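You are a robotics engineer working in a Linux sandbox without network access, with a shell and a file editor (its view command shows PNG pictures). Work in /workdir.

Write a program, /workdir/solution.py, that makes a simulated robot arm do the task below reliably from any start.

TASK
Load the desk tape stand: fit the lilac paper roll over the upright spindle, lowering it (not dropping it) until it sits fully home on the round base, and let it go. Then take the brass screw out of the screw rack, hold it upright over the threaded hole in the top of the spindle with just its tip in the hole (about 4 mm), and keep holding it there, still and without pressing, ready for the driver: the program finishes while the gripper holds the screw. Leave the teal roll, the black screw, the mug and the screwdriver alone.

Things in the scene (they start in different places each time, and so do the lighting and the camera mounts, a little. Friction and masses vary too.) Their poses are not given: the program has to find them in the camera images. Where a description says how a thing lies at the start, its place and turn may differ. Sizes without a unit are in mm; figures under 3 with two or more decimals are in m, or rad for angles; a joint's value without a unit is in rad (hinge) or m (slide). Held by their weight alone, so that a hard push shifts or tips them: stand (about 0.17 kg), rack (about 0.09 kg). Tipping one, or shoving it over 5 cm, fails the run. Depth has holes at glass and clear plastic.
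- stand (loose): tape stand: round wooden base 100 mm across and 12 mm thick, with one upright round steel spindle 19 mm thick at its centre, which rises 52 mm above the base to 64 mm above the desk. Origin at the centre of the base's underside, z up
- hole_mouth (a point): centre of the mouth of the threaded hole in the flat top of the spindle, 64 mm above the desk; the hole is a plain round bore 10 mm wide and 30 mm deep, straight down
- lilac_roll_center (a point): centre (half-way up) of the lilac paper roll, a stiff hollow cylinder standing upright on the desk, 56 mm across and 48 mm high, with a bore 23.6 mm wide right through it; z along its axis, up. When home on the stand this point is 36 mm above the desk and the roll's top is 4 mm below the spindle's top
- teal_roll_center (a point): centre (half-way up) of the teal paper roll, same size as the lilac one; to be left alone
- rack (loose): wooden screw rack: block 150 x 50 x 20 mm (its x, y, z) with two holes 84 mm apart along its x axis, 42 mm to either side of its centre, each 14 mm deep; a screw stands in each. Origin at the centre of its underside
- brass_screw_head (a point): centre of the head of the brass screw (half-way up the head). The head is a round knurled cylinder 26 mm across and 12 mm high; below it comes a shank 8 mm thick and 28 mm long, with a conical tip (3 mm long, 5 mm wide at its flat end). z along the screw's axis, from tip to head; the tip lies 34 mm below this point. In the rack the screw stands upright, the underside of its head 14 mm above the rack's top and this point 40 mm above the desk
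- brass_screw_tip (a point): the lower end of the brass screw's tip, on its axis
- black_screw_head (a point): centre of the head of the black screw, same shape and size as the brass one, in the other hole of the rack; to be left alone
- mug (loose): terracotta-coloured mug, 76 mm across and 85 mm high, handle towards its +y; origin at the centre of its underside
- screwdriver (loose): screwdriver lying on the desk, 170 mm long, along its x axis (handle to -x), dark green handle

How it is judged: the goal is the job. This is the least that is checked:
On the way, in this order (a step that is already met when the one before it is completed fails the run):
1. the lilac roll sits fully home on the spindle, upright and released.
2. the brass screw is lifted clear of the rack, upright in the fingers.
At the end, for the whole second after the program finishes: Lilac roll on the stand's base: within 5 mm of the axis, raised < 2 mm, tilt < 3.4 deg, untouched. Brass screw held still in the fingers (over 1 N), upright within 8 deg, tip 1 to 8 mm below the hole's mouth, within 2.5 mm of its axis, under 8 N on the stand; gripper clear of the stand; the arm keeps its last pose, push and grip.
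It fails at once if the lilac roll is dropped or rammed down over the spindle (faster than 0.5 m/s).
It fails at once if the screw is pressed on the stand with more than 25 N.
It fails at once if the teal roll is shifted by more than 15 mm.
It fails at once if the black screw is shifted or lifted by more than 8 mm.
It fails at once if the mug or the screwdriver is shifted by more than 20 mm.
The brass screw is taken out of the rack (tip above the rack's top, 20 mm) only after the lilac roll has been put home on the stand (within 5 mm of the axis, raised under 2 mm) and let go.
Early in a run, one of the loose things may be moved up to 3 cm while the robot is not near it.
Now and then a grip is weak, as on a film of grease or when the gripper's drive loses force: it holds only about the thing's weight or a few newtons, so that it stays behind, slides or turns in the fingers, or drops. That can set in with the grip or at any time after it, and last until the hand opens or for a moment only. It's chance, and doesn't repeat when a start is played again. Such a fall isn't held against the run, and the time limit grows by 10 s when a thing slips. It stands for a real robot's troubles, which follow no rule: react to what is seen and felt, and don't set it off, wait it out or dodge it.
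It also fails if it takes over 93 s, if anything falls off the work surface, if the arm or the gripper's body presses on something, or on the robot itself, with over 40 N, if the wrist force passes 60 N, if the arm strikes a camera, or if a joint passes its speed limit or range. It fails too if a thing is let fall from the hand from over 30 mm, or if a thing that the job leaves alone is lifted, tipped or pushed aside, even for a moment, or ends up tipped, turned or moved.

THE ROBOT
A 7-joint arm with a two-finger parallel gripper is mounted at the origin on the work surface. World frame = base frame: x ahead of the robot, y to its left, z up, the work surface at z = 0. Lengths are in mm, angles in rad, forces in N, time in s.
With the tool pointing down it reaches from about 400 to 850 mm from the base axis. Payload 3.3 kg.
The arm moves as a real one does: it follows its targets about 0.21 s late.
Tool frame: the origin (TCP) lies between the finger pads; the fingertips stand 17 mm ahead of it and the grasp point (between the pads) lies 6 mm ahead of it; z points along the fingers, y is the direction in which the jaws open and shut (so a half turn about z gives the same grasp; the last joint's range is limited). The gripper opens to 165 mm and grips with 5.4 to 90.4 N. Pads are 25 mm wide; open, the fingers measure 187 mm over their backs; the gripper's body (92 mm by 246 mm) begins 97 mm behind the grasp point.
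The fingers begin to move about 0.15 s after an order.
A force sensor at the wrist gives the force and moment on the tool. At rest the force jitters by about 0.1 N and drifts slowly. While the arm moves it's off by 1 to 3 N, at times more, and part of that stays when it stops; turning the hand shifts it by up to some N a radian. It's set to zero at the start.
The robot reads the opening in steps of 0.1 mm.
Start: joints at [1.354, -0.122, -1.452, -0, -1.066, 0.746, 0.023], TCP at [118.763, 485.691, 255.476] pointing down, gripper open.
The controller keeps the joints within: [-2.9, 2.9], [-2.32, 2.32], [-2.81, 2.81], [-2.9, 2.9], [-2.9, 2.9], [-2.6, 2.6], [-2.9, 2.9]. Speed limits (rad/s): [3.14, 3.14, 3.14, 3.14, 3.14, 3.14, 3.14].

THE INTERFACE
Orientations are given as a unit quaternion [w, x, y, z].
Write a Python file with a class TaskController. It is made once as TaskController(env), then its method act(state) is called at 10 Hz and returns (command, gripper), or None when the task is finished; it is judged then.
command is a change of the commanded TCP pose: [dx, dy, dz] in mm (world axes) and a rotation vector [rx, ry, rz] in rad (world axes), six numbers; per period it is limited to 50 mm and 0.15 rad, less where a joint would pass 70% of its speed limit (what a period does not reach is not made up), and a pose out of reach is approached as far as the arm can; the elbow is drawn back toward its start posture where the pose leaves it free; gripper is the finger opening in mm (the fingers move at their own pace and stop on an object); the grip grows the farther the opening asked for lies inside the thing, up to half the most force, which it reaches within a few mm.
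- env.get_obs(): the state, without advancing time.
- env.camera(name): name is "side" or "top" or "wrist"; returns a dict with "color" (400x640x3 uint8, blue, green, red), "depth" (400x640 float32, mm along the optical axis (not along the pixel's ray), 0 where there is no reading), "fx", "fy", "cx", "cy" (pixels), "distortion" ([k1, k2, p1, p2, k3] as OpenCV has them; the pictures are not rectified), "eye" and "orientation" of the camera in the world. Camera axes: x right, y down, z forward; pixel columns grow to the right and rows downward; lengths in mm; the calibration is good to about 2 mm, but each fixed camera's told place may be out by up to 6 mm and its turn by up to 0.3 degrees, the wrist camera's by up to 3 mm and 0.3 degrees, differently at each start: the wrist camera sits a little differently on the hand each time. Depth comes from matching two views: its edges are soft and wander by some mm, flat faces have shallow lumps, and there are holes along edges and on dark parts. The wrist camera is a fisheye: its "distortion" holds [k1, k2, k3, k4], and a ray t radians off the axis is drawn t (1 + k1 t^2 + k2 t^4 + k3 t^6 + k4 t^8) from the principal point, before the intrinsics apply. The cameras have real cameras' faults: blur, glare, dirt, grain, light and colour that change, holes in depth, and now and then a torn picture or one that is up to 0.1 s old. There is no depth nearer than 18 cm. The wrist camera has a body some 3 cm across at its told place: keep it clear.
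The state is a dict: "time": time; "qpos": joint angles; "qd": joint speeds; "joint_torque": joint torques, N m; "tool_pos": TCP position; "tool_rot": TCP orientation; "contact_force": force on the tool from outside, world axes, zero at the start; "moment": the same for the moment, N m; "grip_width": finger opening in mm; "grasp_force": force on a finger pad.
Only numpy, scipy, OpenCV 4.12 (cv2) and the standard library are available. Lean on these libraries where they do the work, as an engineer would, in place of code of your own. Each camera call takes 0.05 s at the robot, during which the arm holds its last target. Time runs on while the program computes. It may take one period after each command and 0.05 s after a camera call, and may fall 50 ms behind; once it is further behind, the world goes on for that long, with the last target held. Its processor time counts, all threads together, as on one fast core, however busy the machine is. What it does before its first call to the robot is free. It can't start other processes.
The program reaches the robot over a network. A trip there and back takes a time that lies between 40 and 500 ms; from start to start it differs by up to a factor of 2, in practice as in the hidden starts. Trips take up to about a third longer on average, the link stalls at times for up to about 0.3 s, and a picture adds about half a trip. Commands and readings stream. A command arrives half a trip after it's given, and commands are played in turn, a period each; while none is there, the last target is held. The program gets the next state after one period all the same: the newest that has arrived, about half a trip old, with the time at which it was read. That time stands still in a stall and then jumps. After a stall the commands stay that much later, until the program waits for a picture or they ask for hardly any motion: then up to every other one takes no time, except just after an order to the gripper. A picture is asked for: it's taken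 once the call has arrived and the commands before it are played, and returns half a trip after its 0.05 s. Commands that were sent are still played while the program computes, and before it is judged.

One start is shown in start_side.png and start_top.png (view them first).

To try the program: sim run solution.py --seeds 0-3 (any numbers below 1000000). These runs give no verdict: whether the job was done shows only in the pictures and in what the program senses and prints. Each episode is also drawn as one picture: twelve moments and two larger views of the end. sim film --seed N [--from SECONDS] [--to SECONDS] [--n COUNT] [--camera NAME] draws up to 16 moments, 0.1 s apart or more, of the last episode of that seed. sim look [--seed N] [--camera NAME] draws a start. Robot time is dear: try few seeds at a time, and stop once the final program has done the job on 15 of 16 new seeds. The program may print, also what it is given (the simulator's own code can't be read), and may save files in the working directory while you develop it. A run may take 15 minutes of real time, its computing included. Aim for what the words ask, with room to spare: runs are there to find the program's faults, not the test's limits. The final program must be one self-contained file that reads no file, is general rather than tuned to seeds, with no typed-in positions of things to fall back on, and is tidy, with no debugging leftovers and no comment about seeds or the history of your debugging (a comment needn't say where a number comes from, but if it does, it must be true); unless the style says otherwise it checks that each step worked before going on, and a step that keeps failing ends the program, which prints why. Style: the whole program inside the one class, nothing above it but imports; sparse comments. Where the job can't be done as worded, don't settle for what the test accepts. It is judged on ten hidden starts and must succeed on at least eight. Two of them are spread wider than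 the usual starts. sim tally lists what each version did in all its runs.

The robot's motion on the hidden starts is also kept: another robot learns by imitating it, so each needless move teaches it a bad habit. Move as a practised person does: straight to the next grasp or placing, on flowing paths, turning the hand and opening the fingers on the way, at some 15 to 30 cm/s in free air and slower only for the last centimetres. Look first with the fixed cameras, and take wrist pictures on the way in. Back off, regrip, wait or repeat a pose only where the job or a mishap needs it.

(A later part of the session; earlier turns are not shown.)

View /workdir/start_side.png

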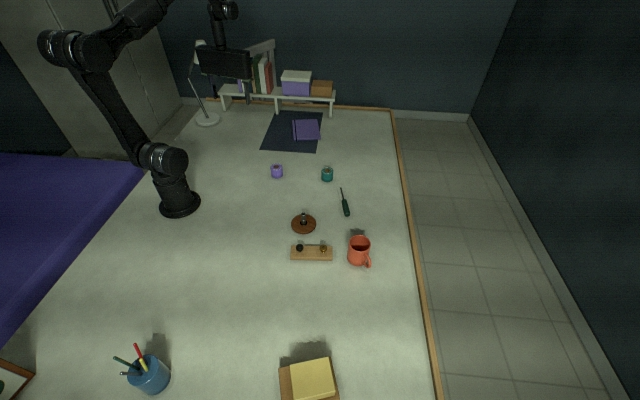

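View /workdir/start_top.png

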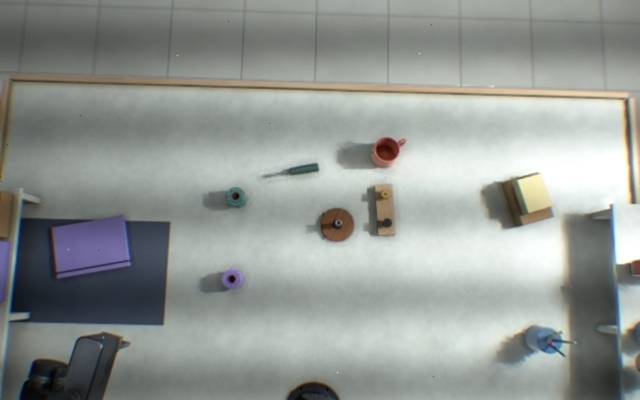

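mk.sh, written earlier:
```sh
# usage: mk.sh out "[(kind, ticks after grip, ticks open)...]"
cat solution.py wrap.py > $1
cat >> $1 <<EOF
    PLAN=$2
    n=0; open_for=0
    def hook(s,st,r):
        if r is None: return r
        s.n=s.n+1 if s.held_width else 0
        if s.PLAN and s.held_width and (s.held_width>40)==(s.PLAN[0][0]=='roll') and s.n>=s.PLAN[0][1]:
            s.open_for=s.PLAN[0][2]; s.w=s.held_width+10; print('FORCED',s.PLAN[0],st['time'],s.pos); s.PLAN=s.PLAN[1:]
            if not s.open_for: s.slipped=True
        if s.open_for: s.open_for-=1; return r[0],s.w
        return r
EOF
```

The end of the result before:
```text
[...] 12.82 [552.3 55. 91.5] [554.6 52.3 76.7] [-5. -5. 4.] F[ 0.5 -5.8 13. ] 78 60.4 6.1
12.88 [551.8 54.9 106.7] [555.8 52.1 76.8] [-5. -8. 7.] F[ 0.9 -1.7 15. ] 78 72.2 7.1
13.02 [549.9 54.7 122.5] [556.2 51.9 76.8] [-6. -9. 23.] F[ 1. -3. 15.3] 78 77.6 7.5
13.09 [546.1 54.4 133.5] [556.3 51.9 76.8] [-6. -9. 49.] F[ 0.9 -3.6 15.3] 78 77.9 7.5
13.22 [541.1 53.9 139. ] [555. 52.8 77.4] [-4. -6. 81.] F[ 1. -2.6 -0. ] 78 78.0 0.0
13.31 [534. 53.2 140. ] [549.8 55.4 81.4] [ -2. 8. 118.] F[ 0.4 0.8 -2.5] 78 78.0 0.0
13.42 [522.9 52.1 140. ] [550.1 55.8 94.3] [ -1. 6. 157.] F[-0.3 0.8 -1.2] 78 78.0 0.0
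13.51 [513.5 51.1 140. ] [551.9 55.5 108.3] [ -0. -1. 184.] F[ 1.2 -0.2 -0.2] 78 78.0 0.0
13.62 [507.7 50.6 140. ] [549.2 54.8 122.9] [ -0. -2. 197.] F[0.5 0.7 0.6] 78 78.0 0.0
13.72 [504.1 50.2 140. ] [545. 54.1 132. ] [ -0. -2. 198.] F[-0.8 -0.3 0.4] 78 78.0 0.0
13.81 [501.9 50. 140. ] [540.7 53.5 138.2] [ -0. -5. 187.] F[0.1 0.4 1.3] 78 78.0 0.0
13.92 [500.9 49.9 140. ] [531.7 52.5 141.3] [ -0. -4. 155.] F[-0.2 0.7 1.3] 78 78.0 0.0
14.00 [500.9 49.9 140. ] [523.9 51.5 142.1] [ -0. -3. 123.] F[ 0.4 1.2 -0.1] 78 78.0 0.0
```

```bash
cd /workdir && cat -n solution.py | sed -n 1,380p
```

```bash
cd /workdir && cat -n solution.py | sed -n 380,800p; cat wrap.py mk.sh lg.py
```

```text
     1	from types import SimpleNamespace
     2	
     3	import cv2
     4	import numpy as np
     5	from scipy.interpolate import BSpline
     6	from scipy.ndimage import gaussian_filter1d
     7	from scipy.optimize import least_squares
     8	from scipy.spatial import cKDTree
     9	from scipy.spatial.transform import Rotation
    10	
    11	
    12	class TaskController:
    13	    """Fits the lilac roll on the stand, then holds the brass screw in the spindle's hole."""
    14	
    15	    DT, SPEED, ACCEL, TURN_RATE = 0.1, 270.0, 450.0, 1.0
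    16	    UP = np.array([0.0, 0.0, 1.0])
    17	    BASE_TOP, MOUTH, TIP_DEPTH = 12.0, 64.0, 4.0
    18	    ROLL_WIDTH, ROLL_HEIGHT, ROLL_OPENING = 56.0, 48.0, 78.0
    19	    HEAD_WIDTH, SCREW_LENGTH, SHANK, SCREW_OPENING = 26.0, 40.0, 28.0, 48.0
    20	    # Height of the screw's top in the rack, and with its head resting on the spindle.
    21	    RACKED_TOP, SEATED_TOP = 46.0, 76.0
    22	    LOOK_HEIGHT, STANDOFF = 140.0, 52.0
    23	    TRIES = 5
    24	    # Hue and its tolerance, in degrees.
    25	    LILAC, WALNUT, PINE, BRASS = (260, 22), (21, 7.5), (33, 9), (41, 8)
    26	    # Cylinders (radius, from, to) along the axis, about the point where the thing is gripped.
    27	    ROLL_SOLID, SCREW_SOLID = [(28, -24, 24)], [(13, -6, 6), (4, -34, -6)]
    28	    # Outline (x, z) of a finger pad in the tool frame, as the wrist camera sees it.
    29	    PAD = np.array([[-13.4, 13.85], [11.0, 13.85], [11.0, -51.6], [-13.4, -51.6]])
    30	
    31	    class Failure(Exception):
    32	        pass
    33	
    34	    def __init__(self, env):
    35	        cv2.setNumThreads(1)
    36	        self.env = env
    37	        self.state = None
    38	        self.grip = 165.0
    39	        self.velocity = np.zeros(3)
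    40	        self.held = None
    41	        self.slipped = self.dropped = False
    42	        self.steps = self._job()
    43	
    44	    def act(self, state):
    45	        self.state = state
    46	        if self.held and not self.dropped:
    47	            self.held.last_at = np.array(state["tool_pos"])
    48	            self.slipped |= state["grasp_force"] < 20
    49	            self.dropped = state["grip_width"] < self.held.width - 5
    50	        try:
    51	            return next(self.steps), self.grip
    52	        except StopIteration:
    53	            return None
    54	        except self.Failure as why:
    55	            print("Giving up:", why)
    56	            return None
    57	
    58	    # ---- the job
    59	
    60	    def _job(self):
    61	        self.pos, self.rot = self._tool()
    62	        self._calibrate()
    63	        roll, self.stand, screw = self._survey()
    64	        yield from self._load_roll(roll)
    65	        yield from self._present_screw(screw)
    66	        print("Done: the roll is home and the screw's tip is held in the hole")
    67	
    68	    def _load_roll(self, guess):
    69	        opening = self.ROLL_OPENING
    70	        for attempt in range(self.TRIES):
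    71	            # Early on a thing may still be moved unless the hand is near it, so the first look is a close one.
    72	            roll = yield from self._locate("lilac roll", self._find_roll, guess, 28, opening, close=attempt == 0)
    73	            guess = roll.at[:2]
    74	            if roll.axis is not None:
    75	                guess = yield from self._stand_roll_up(roll)
    76	            elif roll.at[2] > self.ROLL_HEIGHT and np.linalg.norm(guess - self.stand) < 8:
    77	                return
    78	            elif (yield from self._pick(roll.at - 6 * self.UP, self.ROLL_WIDTH, opening)):
    79	                foot = self._in_hand(roll.at - self.ROLL_HEIGHT * self.UP)
    80	                if (yield from self._fit_roll(foot)):
    81	                    return
    82	                if not self.dropped:
    83	                    print("The roll does not go over the spindle; putting it down to take it afresh")
    84	                    guess = yield from self._set_down(foot, 0, 0, opening)
    85	            if self.dropped:
    86	                print("The roll slipped out of the fingers")
    87	                guess = self.held.last_at[:2]
    88	                yield from self._release(opening)
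    89	        raise self.Failure("could not get the lilac roll onto the spindle")
    90	
    91	    def _fit_roll(self, foot):
    92	        if not (yield from self._measure_stand()):
    93	            return False
    94	        if not (yield from self._insert(foot, self.MOUTH - self.BASE_TOP + 0.8, leash=12)):
    95	            return False
    96	        yield from self._release(self.ROLL_OPENING)
    97	        return True
    98	
    99	    def _stand_roll_up(self, roll):
   100	        print("The roll lies on its side; standing it up")
   101	        heading = np.arctan2(roll.axis[1], roll.axis[0])
   102	        headings = (heading, heading + np.pi)
   103	        tilt = yield from self._pick_leaning(roll.at, headings, np.pi / 2, self.ROLL_WIDTH, self.ROLL_OPENING)
   104	        if tilt is None:
   105	            return roll.at[:2]
   106	        return (yield from self._set_down(self._in_hand(roll.at), 24, tilt, self.ROLL_OPENING))
   107	
   108	    def _present_screw(self, guess):
   109	        screw = None
   110	        for _ in range(self.TRIES + 1):
   111	            screw = screw or (yield from self._locate("brass screw", self._find_screw, guess, 15, self.SCREW_OPENING))
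   112	            guess = screw.at[:2]
   113	            if screw.axis is None:
   114	                take = self._raise_seated_screw if screw.at[2] > self.MOUTH else self._carry_racked_screw
   115	                if (yield from take(screw)):
   116	                    if (yield from self._holds_still()):
   117	                        return
   118	                    if (yield from self._seat_screw()):
   119	                        screw = self._thing(np.r_[self.stand, self.SEATED_TOP])
   120	                        continue
   121	            elif screw.axis[2] < -0.2:
   122	                guess = yield from self._lay_screw_down(screw)
   123	            else:
   124	                guess = yield from self._seat_fallen_screw(screw)
   125	            screw = None
   126	            if self.dropped:
   127	                print("The screw slipped out of the fingers")
   128	                guess = self.held.last_at[:2]
   129	                yield from self._release(self.SCREW_OPENING)
   130	        raise self.Failure("could not bring the brass screw to the hole")
   131	
   132	    def _carry_racked_screw(self, screw):
   133	        if not (yield from self._pick(screw.at - 2 * self.UP, self.HEAD_WIDTH, self.SCREW_OPENING)):
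   134	            return False
   135	        tip = self._in_hand(screw.at - self.SCREW_LENGTH * self.UP)
   136	        return (yield from self._measure_stand()) and (yield from self._insert_screw(tip))
   137	
   138	    def _raise_seated_screw(self, screw):
   139	        # Gripped high, so that the fingertips stay above the roll.
   140	        if not (yield from self._pick(screw.at + 3.5 * self.UP, self.HEAD_WIDTH, self.SCREW_OPENING)):
   141	            return False
   142	        yield from self._follow(self._lift(self.SHANK - self.TIP_DEPTH))
   143	        return True
   144	
   145	    def _insert_screw(self, tip):
   146	        if not (yield from self._insert(tip, self.TIP_DEPTH, leash=7)) and not self.dropped:
   147	            raise self.Failure("the screw does not go into the hole")
   148	        return not self.dropped
   149	
   150	    def _holds_still(self):
   151	        """Whether the hand is at rest where it was sent, with nothing to cast doubt on the grip."""
   152	        for _ in range(0 if self.slipped else 20):
   153	            before = self.state
   154	            yield from self._wait(1)
   155	            moved = np.linalg.norm(self.state["tool_pos"] - before["tool_pos"])
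   156	            still = moved < 3 * (self.state["time"] - before["time"])
   157	            if self.slipped or self.dropped:
   158	                break
   159	            if still and abs(self.state["tool_pos"][2] - self.pos[2]) < 1.3:
   160	                return True
   161	        return False
   162	
   163	    def _seat_screw(self):
   164	        """Lets the hole take the screw, which sets it upright at a known height for a new grip."""
   165	        if self.dropped:
   166	            return False
   167	        print("The screw may have shifted in the fingers; seating it in the hole for a new grip")
   168	        yield from self._feed(self.pos[2], self.pos[2] - 14, leash=7, doubt=14)
   169	        if self.dropped:
   170	            return False
   171	        yield from self._release(self.SCREW_OPENING)
   172	        return True
   173	
   174	    def _lay_screw_down(self, screw):
   175	        print("The screw's tip points up; laying it on its side")
   176	        headings = np.arange(16) * np.pi / 8 if screw.axis[2] < -0.97 else [np.arctan2(*screw.axis[1::-1])]
   177	        swing = min(np.arcsin(-screw.axis[2]), 1.4)
   178	        tilt = yield from self._pick_leaning(screw.at, headings, swing, self.HEAD_WIDTH, self.SCREW_OPENING)
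   179	        if tilt is None:
   180	            return screw.at[:2]
   181	        return (yield from self._set_down(self._in_hand(screw.at), 14, tilt, self.SCREW_OPENING))
   182	
   183	    def _seat_fallen_screw(self, screw):
   184	        print("The screw lies on its side; standing it in the hole")
   185	        heading, swing = np.arctan2(screw.axis[1], screw.axis[0]), np.arccos(screw.axis[2])
   186	        tilt = yield from self._pick_leaning(screw.at, (heading,), swing, self.HEAD_WIDTH, self.SCREW_OPENING)
   187	        if tilt is None:
   188	            return screw.at[:2]
   189	        rot = self._best_turn(np.r_[self.stand, self.MOUTH + 18], 50, self.SCREW_OPENING, tilt)
   190	        tip = self._in_hand(screw.at) - 34 * rot.inv().apply(self.UP)
   191	        yield from self._travel(np.r_[self.stand, self.LOOK_HEIGHT], rot)
   192	        self.slipped = True  # a grip taken from a lying pose is as uncertain as one that slipped
   193	        if (yield from self._insert_screw(tip)):
   194	            yield from self._seat_screw()
   195	        return self.stand
   196	
   197	    # ---- skills
   198	
   199	    def _locate(self, name, find, guess, radius, opening=None, close=False):
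   200	        """Stops short of a thing, where the hand does not hide it, and measures it."""
   201	        # Each miss widens the search: from higher up, then facing to either side.
   202	        searches = ((0, 0), (60, 0), (110, 1.5), (110, -1.5))
   203	        misses = 0
   204	        for _ in range(self.TRIES + 2):
   205	            extra, turn = searches[misses]
   206	            if turn:
   207	                rot = self._hand(np.arctan2(-guess[1], -guess[0]) + turn)
   208	            else:
   209	                rot = self._best_turn(np.r_[guess, 42], radius, opening or self.held.opening)
   210	            lead = np.clip((self.pos[:2] - guess) @ rot.apply([0, 1, 0])[:2], -25, 25)
   211	            goal = np.r_[guess, self.LOOK_HEIGHT + extra] + rot.apply([self.STANDOFF + extra, lead, 0])
   212	            beside = np.r_[guess, 88] + rot.apply([66, 0, 0])
   213	            if close and not misses and self._gap(beside, rot, 0, opening) > 8:
   214	                goal = beside
   215	            goal[:2] *= max(1, 340 / np.linalg.norm(goal[:2]))
   216	            yield from self._travel(goal, rot, opening)
   217	            if self.dropped:
   218	                return None
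   219	            view = yield from self._look()
   220	            found = find(view, guess)
   221	            if found is None:
   222	                misses += 1
   223	                if misses == len(searches):
   224	                    break
   225	            elif extra or np.linalg.norm(found.at[:2] - guess) > 70:
   226	                guess, misses = found.at[:2], 0
   227	            else:
   228	                self._update_obstacles(view, guess)
   229	                return found
   230	        raise self.Failure(f"cannot find the {name} in a pose it can be worked with")
   231	
   232	    def _measure_stand(self):
   233	        stand = yield from self._locate("stand", self._find_stand, self.stand, 50)
   234	        if stand is not None:
   235	            self.stand = stand.at[:2]
   236	        return not self.dropped
   237	
   238	    def _pick(self, goal, width, opening):
   239	        rot = self.rot
   240	        if self._gap(goal, rot, width / 2, opening) < 8 and goal[2] < self.MOUTH:
   241	            rot = self._best_turn(goal, width / 2, opening)
   242	        path = self._swoop(goal, min(34, self.pos[2] - goal[2]))
   243	        rest = self.state["contact_force"][2]
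   244	        if (yield from self._follow(path, rot, stop=lambda: self.state["contact_force"][2] - rest > 9)):
   245	            print("A finger met something on the way down")
   246	            return False
   247	        yield from self._wait(1)
   248	        return (yield from self._grasp(width, opening))
   249	
   250	    def _pick_leaning(self, at, headings, swing, width, opening):
   251	        """Grips with the hand leaning toward one of the headings; gives its tilt once swung back by swing."""
   252	        options = []
   253	        for heading in headings:
   254	            for lean in np.radians((45, 35, 25, 15, 0)):
   255	                for yaw, sign in ((heading, 1), (heading + np.pi, -1)):
   256	                    rot = self._hand(yaw, sign * lean)
   257	                    goal = self._above_desk(at - rot.apply([0, 0, 6]), rot)
   258	                    cost = self._turn_cost(goal, rot, yaw, width / 2, opening) + 12 * (swing - 2 * lean) ** 2
   259	                    if swing - lean < 1.0:
   260	                        options.append((cost, goal, rot, sign * (lean - swing)))
   261	        if not options:
   262	            raise self.Failure("the thing lies too awkwardly to be set upright")
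   263	        _, goal, rot, tilt = min(options, key=lambda option: option[0])
   264	        yield from self._travel(np.r_[goal[:2], self.LOOK_HEIGHT], rot, opening)
   265	        yield from self._follow(np.linspace(self.pos, goal + 40 * self.UP, 50), end_speed=18)
   266	        if (yield from self._feed(goal[2], goal[2], leash=14, doubt=40)) is not None:
   267	            print("A finger met something on the way down")
   268	            return None
   269	        return tilt if (yield from self._grasp(width, opening)) else None
   270	
   271	    def _grasp(self, width, opening):
   272	        for _ in range(3):
   273	            self.grip = width - 10
   274	            closed = 0
   275	            for _ in range(25):
   276	                yield from self._wait(1)
   277	                closed += self.state["grip_width"] < width + 2
   278	                if self.state["grasp_force"] > 30 or closed > 3:
   279	                    break
   280	            between = abs(self.state["grip_width"] - width + 1) < 3
   281	            if between and self.state["grasp_force"] > 30:
   282	                self.held = SimpleNamespace(width=width, opening=opening, taken_at=self.pos, last_at=self.pos)
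   283	                return True
   284	            print("The grip is weak" if between else "The fingers did not close on the thing")
   285	            yield from self._release(opening, confirm=True)
   286	            if not between:
   287	                break
   288	        return False
   289	
   290	    def _release(self, opening, confirm=False):
   291	        self.held, self.slipped, self.dropped = None, False, False
   292	        self.grip = opening
   293	        yield from self._wait(3)
   294	        for _ in range(20 * confirm):
   295	            if self.state["grip_width"] > opening - 8:
   296	                break
   297	            yield from self._wait(1)
   298	
   299	    def _above_desk(self, goal, rot):
   300	        """The goal, raised as far as the fingers' lowest corner needs."""
   301	        return np.r_[goal[:2], max(goal[2], 2 + np.abs(rot.inv().apply(self.UP)) @ [12.5, 0, 17])]
   302	
   303	    def _set_down(self, point, height, tilt, opening):
   304	        """Puts the held thing on a free spot nearby, the given point of it at the given height."""
   305	        here = self.pos[:2]
   306	        others = self.obstacles[np.linalg.norm(self.obstacles[:, :2] - here, axis=1) > 45, :2]
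   307	        spots = self._grid(here, 160, 20).reshape(-1, 2)
   308	        room = cKDTree(np.vstack([others, self.stand])).query(spots)[0].clip(0, 150)
   309	        reach = np.abs(np.linalg.norm(spots, axis=1) - 560).clip(80)
   310	        spot = spots[np.argmax(room - reach - 0.2 * np.linalg.norm(spots - here, axis=1))]
   311	        self.obstacles = self.obstacles[np.linalg.norm(self.obstacles[:, :2] - spot, axis=1) > 45]
   312	        rot = self._best_turn(np.r_[spot, 21 if tilt else 41], 28, opening, tilt)
   313	        goal = self._above_desk(np.r_[spot, height] - rot.apply(point), rot)
   314	        yield from self._travel(np.r_[goal[:2], self.LOOK_HEIGHT], rot)
   315	        path = np.linspace(self.pos, goal + 16 * self.UP, 50)
   316	        yield from self._follow(path, end_speed=18, stop=lambda: self.dropped)
   317	        yield from self._feed(goal[2], goal[2] - 1, leash=10, doubt=14)
   318	        if not self.dropped:
   319	            yield from self._release(opening)
   320	        return spot
   321	
   322	    def _insert(self, point, depth, leash):
   323	        """Brings a point of the held thing to the top of the spindle and feeds it down by depth."""
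   324	        aim = np.r_[self.stand, self.MOUTH] - self.rot.apply(point)
   325	        doubt = 14 * self.slipped
   326	        path = self._swoop(aim + (3 + doubt) * self.UP, 12)
   327	        sideways = self.rot.apply([0, 1, 0])
   328	        forward = np.cross(sideways, self.UP)
   329	        for nudge in ((3, 0), (-3, 0), (0, 3), (0, -3), (6, 0), (-6, 0), None):
   330	            yield from self._follow(path, end_speed=18, stop=lambda: self.dropped)
   331	            blocked_at = yield from self._feed(aim[2], aim[2] - depth, leash, doubt)
   332	            if self.dropped:
   333	                return False
   334	            # A stop well past the entry is the base, met early by a roll that slid down in the fingers.
   335	            if blocked_at is None or blocked_at < aim[2] - 26:
   336	                return True
   337	            if nudge is None:
   338	                return False
   339	            print("Met the top of the spindle; trying a little to one side")
   340	            self.slipped, doubt = True, 0
   341	            aim[2] = max(aim[2], blocked_at + 0.5)
   342	            target = aim + nudge[0] * forward + nudge[1] * sideways + 3 * self.UP
   343	            path = self._curve(self.pos, np.r_[self.pos[:2], target[2] + 3], target + 3 * self.UP, target)
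   344	
   345	    def _feed(self, entry, end, leash, doubt):
   346	        """Lowers to end; gives the height at which something stopped it, or None.
   347	
   348	        Readings come late, so wherever contact may come (at the entry, or up to doubt before
   349	        the entry or the end) the target is kept within leash of the height last reported.
   350	        """
   351	        rest = self.state["contact_force"][2]
   352	        speed, waited = 18.0, 0
   353	        while not self.dropped:
   354	            height = self.state["tool_pos"][2]
   355	            if self.state["contact_force"][2] - rest > 4.5 or waited > 20:
   356	                yield self._step(np.r_[self.pos[:2], height], self.rot)
   357	                return height
   358	            if height < end + 1.5:
   359	                break
   360	            if height < entry - 1.5:
   361	                floor, speed = height - 32, min(speed + 12, 52)
   362	            else:
   363	                floor = min(height, entry + doubt) - leash
   364	            floor = max(floor, min(height, end + doubt) - leash, end)
   365	            step = min(speed, max(15, 4 * (self.pos[2] - end))) * self.DT
   366	            z = min(self.pos[2], max(self.pos[2] - step, floor))
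   367	            waited = waited + 1 if self.pos[2] - z < 0.05 else 0
   368	            yield self._step(np.r_[self.pos[:2], z], self.rot)
   369	        return None
   370	
   371	    def _tool(self):
   372	        return np.array(self.state["tool_pos"]), self._rotation(self.state["tool_rot"])
   373	
   374	    def _in_hand(self, point):
   375	        """Where a point on the axis of the gripped thing is in the tool frame; the jaws centre it."""
   376	        pos, rot = self._tool()
   377	        return rot.inv().apply(point - pos) * [1, 0, 1]
   378	
   379	    # ---- choosing the hand's turn
   380
```

```text
   380	
   381	    @staticmethod
   382	    def _hand(yaw, tilt=0.0):
   383	        return Rotation.from_euler("yxz", [-tilt, np.pi, yaw])
   384	
   385	    def _gap(self, goal, rot, radius, opening):
   386	        """Least distance from the fingers, the gripper's body and the camera to other things, up to 30 mm."""
   387	        distance = np.linalg.norm(self.obstacles[:, :2] - goal[:2], axis=1)
   388	        local = (self.obstacles[(distance > radius + 12) & (distance < 260)] - goal) @ rot.as_matrix()
   389	        boxes = (([0, 0, -37], [12.5, opening / 2 + 11, 54]), ([0, 0, -150], [46, 123, 59]),
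   390	                 ([-72, 5, -165], [28, 25, 45]))
   391	        return min(np.linalg.norm((np.abs(local - centre) - half).clip(0), axis=1).min(initial=30)
   392	                   for centre, half in boxes)
   393	
   394	    def _turn_cost(self, goal, rot, yaw, radius, opening):
   395	        twist = (rot * self.rot.inv()).magnitude()
   396	        off_centre = np.angle(np.exp(1j * (yaw - np.arctan2(-goal[1], -goal[0]))))
   397	        look = np.linalg.norm((goal + rot.apply([self.STANDOFF, 0, 0]))[:2])
   398	        wrist = np.linalg.norm((goal - rot.apply([0, 0, 360]))[:2])
   399	        awkward = max(400 - look, 0) / 25 + abs(wrist - np.clip(wrist, 420, 760)) / 40
   400	        gap = self._gap(goal, rot, radius, opening)
   401	        crowded = ((30 - gap) / 10) ** 2 + max(10 - gap, 0) ** 2
   402	        return twist ** 2 + 1.5 * off_centre ** 2 + 500 * (abs(off_centre) > 2.3) + awkward ** 2 + crowded
   403	
   404	    def _best_turn(self, goal, radius, opening, tilt=0.0):
   405	        yaws = np.arctan2(-goal[1], -goal[0]) + np.radians(np.arange(-112, 113, 8))
   406	        return self._hand(min(yaws, key=lambda yaw: self._turn_cost(
   407	            goal, self._hand(yaw, tilt), yaw, radius, opening)), tilt)
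   408	
   409	    # ---- motion
   410	
   411	    def _step(self, pos, rot):
   412	        command = np.r_[pos - self.pos, (rot * self.rot.inv()).as_rotvec()]
   413	        self.pos, self.rot, self.velocity = pos, rot, command[:3] / self.DT
   414	        return command
   415	
   416	    def _wait(self, periods):
   417	        for _ in range(periods):
   418	            yield self._step(self.pos, self.rot)
   419	
   420	    @staticmethod
   421	    def _curve(*corners):
   422	        knots = np.r_[0, 0, np.linspace(0, 1, len(corners) - 1), 1, 1]
   423	        return BSpline(knots, np.array(corners), 2)(np.linspace(0, 1, 200))
   424	
   425	    def _lift(self, rise):
   426	        return np.linspace(self.pos, self.pos + rise * self.UP, 40)
   427	
   428	    def _swoop(self, goal, straight):
   429	        """A path that curves in and runs straight down for its last stretch."""
   430	        above = goal + straight * self.UP
   431	        corner = np.r_[goal[:2], max(above[2], 0.8 * self.pos[2] + 0.2 * above[2])]
   432	        return np.vstack([self._curve(self.pos, corner, above), np.linspace(above, goal, 40)])
   433	
   434	    def _travel(self, goal, rot, opening=None):
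   435	        """Rises straight out from between things, then sweeps over to the goal; regrips if need be."""
   436	        if self.pos[2] < 125 and goal[2] > 125:
   437	            lift = self._lift(max(92 - self.pos[2], 14))
   438	            corner = np.r_[self.pos[:2], goal[2]]
   439	            level = corner + (goal - corner) * min(0.6, 130 / max(np.linalg.norm(goal - corner), 1))
   440	            path = np.vstack([lift, self._curve(lift[-1], corner, level, goal)])
   441	        else:
   442	            path = np.linspace(self.pos, goal, 200)
   443	        for _ in range(3):
   444	            held = self.held
   445	            stopped = yield from self._follow(path, rot, opening, stop=lambda: self.dropped or (
   446	                self.slipped and self.pos[2] < held.taken_at[2] + 8))
   447	            if self.dropped or not stopped:
   448	                return
   449	            print("The grip gave way at lift-off; gripping again")
   450	            yield from self._release(held.opening)
   451	            yield from self._follow(np.linspace(self.pos, held.taken_at, 20))
   452	            if not (yield from self._grasp(held.width, held.opening)):
   453	                break
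   454	        self.held, self.dropped = held, True
   455	
   456	    def _follow(self, path, rot=None, opening=None, end_speed=0.0, stop=lambda: False):
   457	        """Runs along a path with limited speed and acceleration. True if stopped early."""
   458	        along = np.r_[0, np.cumsum(np.linalg.norm(np.diff(path, axis=0), axis=1))]
   459	        s = np.linspace(0, max(along[-1], 1e-3), 300)
   460	        path = np.column_stack([np.interp(s, along, axis) for axis in path.T])
   461	        bend = np.linalg.norm(np.gradient(np.gradient(path, s, axis=0), s, axis=0), axis=1)
   462	        cap = np.sqrt(self.ACCEL / np.maximum(gaussian_filter1d(bend, 4), 1e-6)).clip(15, self.SPEED)
   463	        cap = np.minimum(cap, end_speed + 12 + 5 * (s[-1] - s))
   464	        if self.held and path[0, 2] < 100:
   465	            cap = np.minimum(cap, 15 + 4.5 * s)
   466	        cap[0], cap[-1] = 0, end_speed
   467	        speed = np.sqrt((cap ** 2 + 2 * self.ACCEL * np.abs(s[:, None] - s)).min(1))
   468	        times = np.r_[0, np.cumsum(2 * np.diff(s) / (speed[1:] + speed[:-1]))]
   469	        # The hand turns and the fingers change their opening only out in the open.
   470	        free = times[path[:, 2] > 95]
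   471	        begin, finish = (free[0], free[-1]) if len(free) > 1 else (0, times[-1])
   472	        start = self.rot
   473	        turn = np.zeros(3) if rot is None else (rot * start.inv()).as_rotvec()
   474	        stretch = max(1, 1.5 * np.linalg.norm(turn) / self.TURN_RATE / (finish - begin))
   475	        clock = times + (stretch - 1) * (times - begin).clip(0, finish - begin)
   476	        for tick in np.linspace(0, clock[-1], int(np.ceil(clock[-1] / self.DT)) + 1)[1:]:
   477	            if stop():
   478	                for share in (0.6, 0.5, 0):
   479	                    coast = share * self.velocity * [1, 1, self.velocity[2] > 0]
   480	                    yield self._step(self.pos + coast * self.DT, self.rot)
   481	                return True
   482	            t = np.interp(tick, clock, times)
   483	            if opening is not None and t >= begin:
   484	                self.grip = opening
   485	            u = np.clip((t - begin) / (finish - begin), 0, 1)
   486	            yield self._step(np.array([np.interp(t, times, axis) for axis in path.T]),
   487	                             Rotation.from_rotvec(turn * u * u * (3 - 2 * u)) * start)
   488	        return False
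   489	
   490	    # ---- pictures
   491	
   492	    @staticmethod
   493	    def _rotation(quaternion):
   494	        return Rotation.from_quat(quaternion, scalar_first=True)
   495	
   496	    def _view(self, shot, fisheye):
   497	        K = np.array([[shot["fx"], 0, shot["cx"]], [0, shot["fy"], shot["cy"]], [0, 0, 1]])
   498	        view = SimpleNamespace(K=K, lens=np.asarray(shot["distortion"], float), fisheye=fisheye,
   499	                               eye=np.array(shot["eye"]), rot=self._rotation(shot["orientation"]),
   500	                               color=shot["color"], depth=shot["depth"])
   501	        if not fisheye:
   502	            maps = cv2.initUndistortRectifyMap(K, view.lens, None, K, view.depth.shape[::-1], cv2.CV_32FC1)
   503	            view.color = cv2.remap(view.color, *maps, cv2.INTER_LINEAR)
   504	            view.depth = cv2.remap(view.depth, *maps, cv2.INTER_NEAREST)
   505	        view.color = cv2.GaussianBlur(view.color.astype(np.float32), (0, 0), 0.7)
   506	        return view
   507	
   508	    def _look(self):
   509	        yield from self._wait(2)
   510	        view = self._view(self.env.camera("wrist"), True)
   511	        view.eye = view.eye + view.rot.apply(self.mount_error[:3])
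   512	        view.rot = view.rot * Rotation.from_rotvec(self.mount_error[3:])
   513	        view.color /= np.median(view.color[20:190:4, 150:490:4], axis=(0, 1))
   514	        self.state = self.env.get_obs()
   515	        self._resync()
   516	        _, points, visible = self._plan(view, self._grid(view.eye[:2], 200, 8), 0)
   517	        desk = points[..., 2][visible & (np.abs(points[..., 2]) < 8)]
   518	        if len(desk) > 100:
   519	            view.depth = view.depth * np.float32(view.eye[2] / (view.eye[2] - np.median(desk)))
   520	        return view
   521	
   522	    def _resync(self):
   523	        """Corrects the record of the commanded pose from the arm at rest."""
   524	        pos, rot = self._tool()
   525	        share = 1.0 if np.linalg.norm(pos - self.pos) > 1.5 else 0.5
   526	        self.pos = self.pos + share * (pos - self.pos)
   527	        self.rot = Rotation.from_rotvec(share * (rot * self.rot.inv()).as_rotvec()) * self.rot
   528	
   529	    @staticmethod
   530	    def _project(view, points):
   531	        """Pixels and depths of world points."""
   532	        local = (points - view.eye) @ view.rot.as_matrix()
   533	        flat = local[..., :2] / local[..., 2:].clip(1)
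   534	        if view.fisheye:
   535	            pixels = cv2.fisheye.distortPoints(flat.reshape(1, -1, 2), view.K, view.lens).reshape(flat.shape)
   536	        else:
   537	            pixels = flat * np.diag(view.K)[:2] + view.K[:2, 2]
   538	        return pixels.astype(np.float32), local[..., 2]
   539	
   540	    @staticmethod
   541	    def _grid(centre, half, cell):
   542	        xs, ys = (c + np.arange(-h, h + cell / 2, cell) for c, h in zip(centre, np.broadcast_to(half, 2)))
   543	        return np.dstack(np.meshgrid(xs, ys, indexing="ij"))
   544	
   545	    @staticmethod
   546	    def _unhidden(view, pixels):
   547	        """Which pixels are in the picture and not on the hand or its bracket."""
   548	        u, v = pixels[..., 0], pixels[..., 1]
   549	        inside = (u > 2) & (u < 637) & (v > 2) & (v < 397)
   550	        return inside & (v < np.where((u > 295) & (u < 407), 192, 214)) if view.fisheye else inside
   551	
   552	    def _plan(self, view, grid, z):
   553	        """Colour, measured surface point and visibility on the rays through a level grid at height z."""
   554	        level = np.dstack([grid, np.full(grid.shape[:2], z)])
   555	        pixels, depth = self._project(view, level)
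   556	        measured = cv2.remap(view.depth, pixels, None, cv2.INTER_NEAREST)
   557	        points = view.eye + (level - view.eye) * np.where(measured > 0, measured / depth, np.nan)[..., None]
   558	        return cv2.remap(view.color, pixels, None, cv2.INTER_LINEAR), points, self._unhidden(view, pixels)
   559	
   560	    @staticmethod
   561	    def _tint(color, tint):
   562	        hue, saturation, value = cv2.split(cv2.cvtColor(color, cv2.COLOR_BGR2HSV))
   563	        off = np.abs((hue - tint[0] + 180) % 360 - 180) / tint[1]
   564	        return (2 - off).clip(0, 1) * (saturation * 10 - 0.7).clip(0, 1) * (value * 10 - 1).clip(0, 1)
   565	
   566	    @staticmethod
   567	    def _match(evidence, inside, around):
   568	        kernel = inside / inside.sum() - around / around.sum()
   569	        return cv2.filter2D(evidence.astype(np.float32), -1, kernel.astype(np.float32))
   570	
   571	    def _match_ring(self, evidence, cell, inner, outer):
   572	        r = np.linalg.norm(self._grid((0, 0), cell * np.ceil((outer + 16) / cell), cell), axis=2)
   573	        return self._match(evidence, (r > inner) & (r < outer - 1), (r > outer + 4) & (r < outer + 16))
   574	
   575	    @staticmethod
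   576	    def _peak(score, grid):
   577	        at = np.unravel_index(score.argmax(), score.shape)
   578	        return score[at], grid[at]
   579	
   580	    # ---- fixed cameras
   581	
   582	    def _survey(self):
   583	        cell = 4.0
   584	        grid = self._grid((540, 0), (380, 620), cell)
   585	        for _ in range(self.TRIES):
   586	            views = [self._view(self.env.camera(name), False) for name in ("top", "side")]
   587	            for view in views:
   588	                view.color /= np.median(self._plan(view, grid[40:150:3, 70:240:3], 0)[0], axis=(0, 1))
   589	            low = [self._plan(view, grid, 15)[0] for view in views]
   590	            high = [self._plan(view, grid, 35) for view in views]
   591	            height = high[0][1][..., 2]
   592	            height = cv2.GaussianBlur(np.nan_to_num(height - np.nanmedian(height[40:150, 70:240])), (0, 0), 0.8)
   593	            # Penalties that rule out look-alikes of the wrong height.
   594	            tall = ((cv2.dilate(cv2.blur(height, (3, 3)), np.ones((21, 21))) - 42) / 20).clip(0, 0.5)
   595	            bulky = ((cv2.blur(height, (19, 19)) - 28) / 20).clip(0, 1)
   596	            flat = ((26 - cv2.blur(height, (11, 11))) / 40).clip(0, 0.4)
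   597	            lilac = np.mean([self._tint(plan[0], self.LILAC) for plan in high], axis=0)
   598	            walnut, pine = (np.mean([self._tint(c, t) for c in low], axis=0) for t in (self.WALNUT, self.PINE))
   599	            roll_score, roll = self._peak(self._match_ring(lilac, cell, 10, 30) - flat, grid)
   600	            stand_score, stand = self._peak(self._match_ring(walnut, cell, 15, 50) - tall, grid)
   601	            pine *= np.linalg.norm(grid - stand, axis=2) > 50
   602	            rack_score, holes = self._find_rack(pine, bulky, grid, cell)
   603	            if min(roll_score, stand_score, rack_score) > 0.25:
   604	                spots = [self._grid(hole, 8, 2) for hole in holes]
   605	                warmth = [sum(self._plan(v, spot, 43)[0].mean((0, 1)) @ [-1, 0, 1] for v in views) for spot in spots]
   606	                # From this far the depth rounds things off, so they count as a little taller.
   607	                self.obstacles = np.dstack([grid, height + 12])[height > 18]
   608	                return roll, stand, holes[np.argmax(warmth)]
   609	        raise self.Failure("the fixed cameras do not show the roll, the stand and the rack")
   610	
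   611	    def _find_rack(self, pine, penalty, grid, cell):
   612	        offsets = self._grid((0, 0), 96, cell)
   613	        best = (-np.inf, None)
   614	        for angle in np.linspace(0, np.pi, 20, endpoint=False):
   615	            axis = np.array([np.cos(angle), np.sin(angle)])
   616	            p, q = np.abs(offsets @ axis), np.abs(offsets @ [-axis[1], axis[0]])
   617	            around = ((p > 79) | (q > 29)) & (p < 88) & (q < 40)
   618	            score, centre = self._peak(self._match(pine, (p < 74) & (q < 24), around) - penalty, grid)
   619	            if score > best[0]:
   620	                best = (score, centre + np.outer([42, -42], axis))
   621	        return best
   622	
   623	    # ---- wrist camera
   624	
   625	    def _calibrate(self):
   626	        """Finds how the camera really sits on the hand from where it sees the open finger pads."""
   627	        view = self._view(self.env.camera("wrist"), True)
   628	        eye, rot = view.eye, view.rot
   629	        tool_pos, tool_rot = self._tool()
   630	        ends = np.roll(self.PAD, -1, axis=0)
   631	        outline = np.linspace(self.PAD, ends, 16)[2:-2].reshape(-1, 2)
   632	        outward = np.tile([[0, 1], [1, 0], [0, -1], [-1, 0]], (12, 1))
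   633	        half = self.state["grip_width"] / 2
   634	
   635	        def pixels(flat, error):
   636	            view.eye, view.rot = eye + rot.apply(error[:3]), rot * Rotation.from_rotvec(error[3:])
   637	            points = np.vstack([np.insert(flat, 1, y, axis=1) for y in (half, -half)])
   638	            return self._project(view, tool_pos + tool_rot.apply(points))[0].astype(float)
   639	
   640	        grey = view.color.mean(2)
   641	        spread = np.array([1.3, 1.3, 1.3, 0.0012, 0.0012, 0.0012])
   642	        error = np.zeros(6)
   643	        for reach in (7, 4, 2.5):
   644	            at = pixels(outline, error)
   645	            normal = (pixels(outline + outward[:, ::-1] * [1, -1], error) - at)[:, ::-1] * [1, -1]
   646	            normal *= np.sign(((pixels(outline + outward, error) - at) * normal).sum(1))[:, None]
   647	            normal /= np.linalg.norm(normal, axis=1)[:, None]
   648	            steps = np.arange(-reach, reach, 0.125)
   649	            lines = (at[:, None] + normal[:, None] * steps[:, None]).astype(np.float32)
   650	            slope = gaussian_filter1d(cv2.remap(grey, lines, None, cv2.INTER_CUBIC), 5, axis=1, order=1)
   651	            edge = at + normal * steps[slope.argmax(1), None]
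   652	
   653	            def misfit(x):
   654	                return np.r_[((pixels(outline, (x - 10) * spread) - edge) * normal).sum(1) / 0.7, x - 10]
   655	
   656	            fit = least_squares(misfit, error / spread + 10, loss="soft_l1", diff_step=0.01, ftol=1e-3)
   657	            error = (fit.x - 10) * spread
   658	        self.mount_error = error
   659	
   660	    def _update_obstacles(self, view, centre):
   661	        _, points, visible = self._plan(view, self._grid(centre, 150, 4), 30)
   662	        points = points[visible & (points[..., 2] > 16) & (points[..., 2] < 100)]
   663	        near = np.abs(self.obstacles[:, :2] - centre).max(1) < 140
   664	        seen = self._unhidden(view, self._project(view, self.obstacles)[0])
   665	        self.obstacles = np.vstack([self.obstacles[~(near & seen)], points])
   666	
   667	    def _find_disc(self, view, guess, z, tint, inner, outer, reach):
   668	        """The best match near the guess for a ring of one colour at one height."""
   669	        cell = 1.0 if outer < 20 else 2.0
   670	        grid = self._grid(guess, reach + outer, cell)
   671	        color, points, visible = self._plan(view, grid, z)
   672	        level = np.where(np.isnan(points[..., 2]), 0.5, np.abs(points[..., 2] - z) < 6.5)
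   673	        evidence = np.where(visible, self._tint(color, tint) * level, 0.3)
   674	        return self._peak(self._match_ring(evidence, cell, inner, outer), grid)
   675	
   676	    def _fit_circle(self, view, centre, radius, z, channel, reaches, wall=0.0):
   677	        """Fits a level circle to the edge where the channel rises outward; None if it is not there."""
   678	        angles = np.linspace(0, 2 * np.pi, 90, endpoint=False)
   679	        rays = np.c_[np.cos(angles), np.sin(angles)]
   680	        image = view.color @ np.float32(channel)
   681	        for reach in reaches:
   682	            steps = np.arange(-reach, reach, 0.15)
   683	            flat = centre + rays[:, None] * (radius + steps)[:, None]
   684	            # Where its wall faces the camera, a disc's outline is its lower edge.
   685	            heights = z - wall * (rays @ (view.eye[:2] - centre) > radius)
   686	            pixels, _ = self._project(view, np.dstack([flat, np.tile(heights[:, None], len(steps))]))
   687	            slope = gaussian_filter1d(cv2.remap(image, pixels, None, cv2.INTER_CUBIC), 3, axis=1, order=1) / 0.15
   688	            strength = slope.max(1) * self._unhidden(view, pixels).all(1)
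   689	            seen = strength > max(0.25 * np.percentile(strength, 80), 0.02)
   690	            edge = steps[slope.argmax(1)]
   691	            fit = least_squares(lambda x: np.r_[(rays @ x[:2] + x[2] - edge)[seen], x[2]],
   692	                                np.zeros(3), loss="cauchy", f_scale=0.5)
   693	            centre = centre + fit.x[:2]
   694	        return centre if np.sum(np.abs(fit.fun) < 0.8) > 0.42 * len(rays) else None
   695	
   696	    def _find_lying(self, view, guess, tint, vivid, solid, areas):
   697	        """Fits a solid of revolution on its side to a raised patch of its colour and size."""
   698	        radius, cell = solid[0][0], 1.25
   699	        grid = self._grid(guess, 260, cell)
   700	        color, points, visible = self._plan(view, grid, radius)
   701	        mask = visible & (self._tint(color, tint) > 0.7) & (color.min(2) < (1 - vivid) * color.max(2))
   702	        outlines, _ = cv2.findContours(mask.astype(np.uint8), cv2.RETR_EXTERNAL, cv2.CHAIN_APPROX_NONE)
   703	        fits = []
   704	        for outline in outlines:
   705	            if not areas[0] < cv2.contourArea(outline) * cell ** 2 < areas[1]:
   706	                continue
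   707	            patch = cv2.drawContours(np.zeros(mask.shape, np.uint8), [outline], 0, 1, cv2.FILLED)
   708	            cloud = points[(cv2.erode(patch, np.ones((5, 5))) > 0) & mask & (points[..., 2] > 4)]
   709	            if len(cloud) > 40 and visible[cv2.dilate(patch, np.ones((3, 3))) > 0].all():
   710	                rim = grid[outline[:, 0, 1], outline[:, 0, 0]]
   711	                rim = np.insert(rim[::len(rim) // 60 + 1], 2, radius, axis=1)
   712	                fits.append(self._fit_solid(solid, cloud[::len(cloud) // 60 + 1], view.eye, rim))
   713	        misfit, at, axis = min(fits, key=lambda fit: fit[0], default=(np.inf, None, None))
   714	        return self._thing(at, axis) if misfit < 1.4 else None
   715	
   716	    def _fit_solid(self, solid, cloud, eye, rim):
   717	        """The pose whose surface holds the cloud and is grazed by the rays from the eye through the rim."""
   718	        top = np.percentile(cloud[:, 2], 90)
   719	        levels = np.linspace(max(top - 60, 0), top + 3, 32)
   720	        rays = eye + (rim - eye)[:, None] * ((eye[2] - levels) / (eye[2] - rim[0, 2]))[:, None]
   721	
   722	        def axis(x):
   723	            return np.array([np.cos(x[3]) * np.cos(x[4]), np.sin(x[3]) * np.cos(x[4]), np.sin(x[4])])
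   724	
   725	        def distance(x, points):
   726	            offset = points - x[:3]
   727	            along = offset @ axis(x)
   728	            out = np.sqrt(np.abs((offset ** 2).sum(-1) - along ** 2))
   729	            gaps = [(out - r, np.maximum(low - along, along - high)) for r, low, high in solid]
   730	            return np.min([np.hypot(a.clip(0), b.clip(0)) + np.maximum(a, b).clip(None, 0) for a, b in gaps], 0)
   731	
   732	        def misfit(x):
   733	            return np.r_[distance(x, rays).min(1) - x[5], 0.6 * distance(x, cloud), 3 * x[5]]
   734	
   735	        centre = np.r_[np.median(cloud[:, :2], axis=0), top - solid[0][0]]
   736	        starts = [np.r_[centre, k * np.pi / 4, rise, 0] for k in range(8) for rise in (0.3, -0.7)]
   737	        starts.append(np.r_[centre[:2], solid[0][2], 0, -1.5, 0])
   738	        fits = [least_squares(misfit, start, loss="soft_l1", ftol=1e-3, max_nfev=15, x_scale=[1, 1, 1, 0.05, 0.05, 1])
   739	                for start in starts]
   740	        best = min(fits, key=lambda fit: fit.cost)
   741	        return np.percentile(np.abs(best.fun), 75), best.x[:3], axis(best.x)
   742	
   743	    @staticmethod
   744	    def _thing(at, axis=None):
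   745	        """Upright: at is the centre of its top. Lying: at is where to grip it, axis points to its top."""
   746	        return SimpleNamespace(at=at, axis=axis)
   747	
   748	    def _find_stand(self, view, guess):
   749	        score, xy = self._find_disc(view, guess, self.BASE_TOP, self.WALNUT, 36, 50, 70)
   750	        if score > 0.3:
   751	            xy = self._fit_circle(view, xy, 49.3, self.BASE_TOP, (1, 0, -1), (7, 3, 2), wall=self.BASE_TOP)
   752	            if xy is not None:
   753	                return self._thing(np.r_[xy, self.BASE_TOP])
   754	        return None
   755	
   756	    def _find_upright(self, view, guess, tops, tint, hole, outer):
   757	        """Finds a round top of the given colour by the dark hole in its middle."""
   758	        for top in tops:
   759	            score, xy = self._find_disc(view, guess, top, tint, hole + 2, outer, 110)
   760	            if score > 0.45:
   761	                xy = self._fit_circle(view, xy, hole, top, (0, 0.4, 0.6), (min(hole, 4), 2, 1.5))
   762	                if xy is not None:
   763	                    return self._thing(np.r_[xy, top])
   764	        return None
   765	
   766	    def _find_roll(self, view, guess):
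   767	        tops = (self.ROLL_HEIGHT, self.ROLL_HEIGHT + self.BASE_TOP)
   768	        return (self._find_upright(view, guess, tops, self.LILAC, 11.5, 28)
   769	                or self._find_lying(view, guess, self.LILAC, 0.16, self.ROLL_SOLID, (1800, 5500)))
   770	
   771	    def _find_screw(self, view, guess):
   772	        tops = (self.RACKED_TOP, self.SEATED_TOP)
   773	        return (self._find_upright(view, guess, tops, self.BRASS, 3.3, 13)
   774	                or self._find_lying(view, guess, self.BRASS, 0.28, self.SCREW_SOLID, (330, 1100)))

import pickle,time,traceback
Base=TaskController
class Rec:
    def __init__(s,env): s.env=env; s.pics=[]
    def get_obs(s): return s.env.get_obs()
    def camera(s,n):
        c=s.env.camera(n); s.pics.append((n,c,s.env.get_obs())); return c
class TaskController(Base):
    def __init__(s,env):
        Base.__init__(s,Rec(env)); s.log=[]; s.ev=[]
        for k in [k for k in dir(s) if k.startswith('_find_') and k not in('_find_rack','_find_upright','_find_lying')]+['_fit_circle']:
            def mk(k,f):
                def g(*a,**kw):
                    r=f(*a,**kw); s.ev.append((k,len(s.env.pics)-1,r))
                    if k not in('_find_disc','_fit_circle'): print('%.1f'%s.state['time'],k,a[1] if len(a)>1 else '',(r.at,r.axis) if r else r,'sc %.2f'%s.sc,'bias',(s.state['tool_pos']-s.pos).round(1))
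                    elif k=='_find_disc': s.sc=r[0]
                    return r
                return g
            setattr(s,k,mk(k,getattr(s,k)))
        s.sc=0; np.set_printoptions(precision=2,suppress=True)
    def hook(s,st,r): return r
    def act(s,st):
        try: r=s.hook(st,Base.act(s,st))
        except Exception: print(traceback.format_exc()); r=None
        if hasattr(s,'pos'): s.log.append((st,s.pos.copy(),s.rot.as_quat(),s.grip))
        if st['time']>92: r=None
        if r is None:
            f='/workdir/data/run_%d.pkl'%(time.time_ns()//1000%10**11); pickle.dump((s.log,s.env.pics,s.ev,s.mount_error),open(f,'wb'))
            print(f,'end F',st['contact_force']-s.log[-15][0]['contact_force'],'err',st['tool_pos']-s.pos,st['grip_width'],round(st['grasp_force'],1))
        return r
# usage: mk.sh out "[(kind, ticks after grip, ticks open)...]"
cat solution.py wrap.py > $1
cat >> $1 <<EOF
    PLAN=$2
    n=0; open_for=0
    def hook(s,st,r):
        if r is None: return r
        s.n=s.n+1 if s.held else 0
        if s.PLAN and s.held and (s.held.width>40)==(s.PLAN[0][0]=='roll') and s.n>=s.PLAN[0][1]:
            s.open_for=s.PLAN[0][2]; s.w=s.held.width+10; print('FORCED',s.PLAN[0],st['time'],s.pos); s.PLAN=s.PLAN[1:]
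            if not s.open_for: s.slipped=True
        if s.open_for: s.open_for-=1; return r[0],s.w
        return r
EOF
import pickle,sys,numpy as np
from scipy.spatial.transform import Rotation as R
np.set_printoptions(precision=1,suppress=True,linewidth=200)
log,pics,ev,m=pickle.load(open(sys.argv[1],'rb')); a,b=(map(float,sys.argv[2:4]) if len(sys.argv)>2 else (0,99))
for st,p,q,g in log:
    if a<=st['time']<=b:
        r=R.from_quat(st['tool_rot'],scalar_first=True)*R.from_quat(q).inv()
        print(' '.join(('%.2f %s %s %s F%s %g %.1f %.1f'%(st['time'],p,st['tool_pos'],(r.as_rotvec()*1000).round(),st['contact_force'],g,st['grip_width'],st['grasp_force'])).split()))
```

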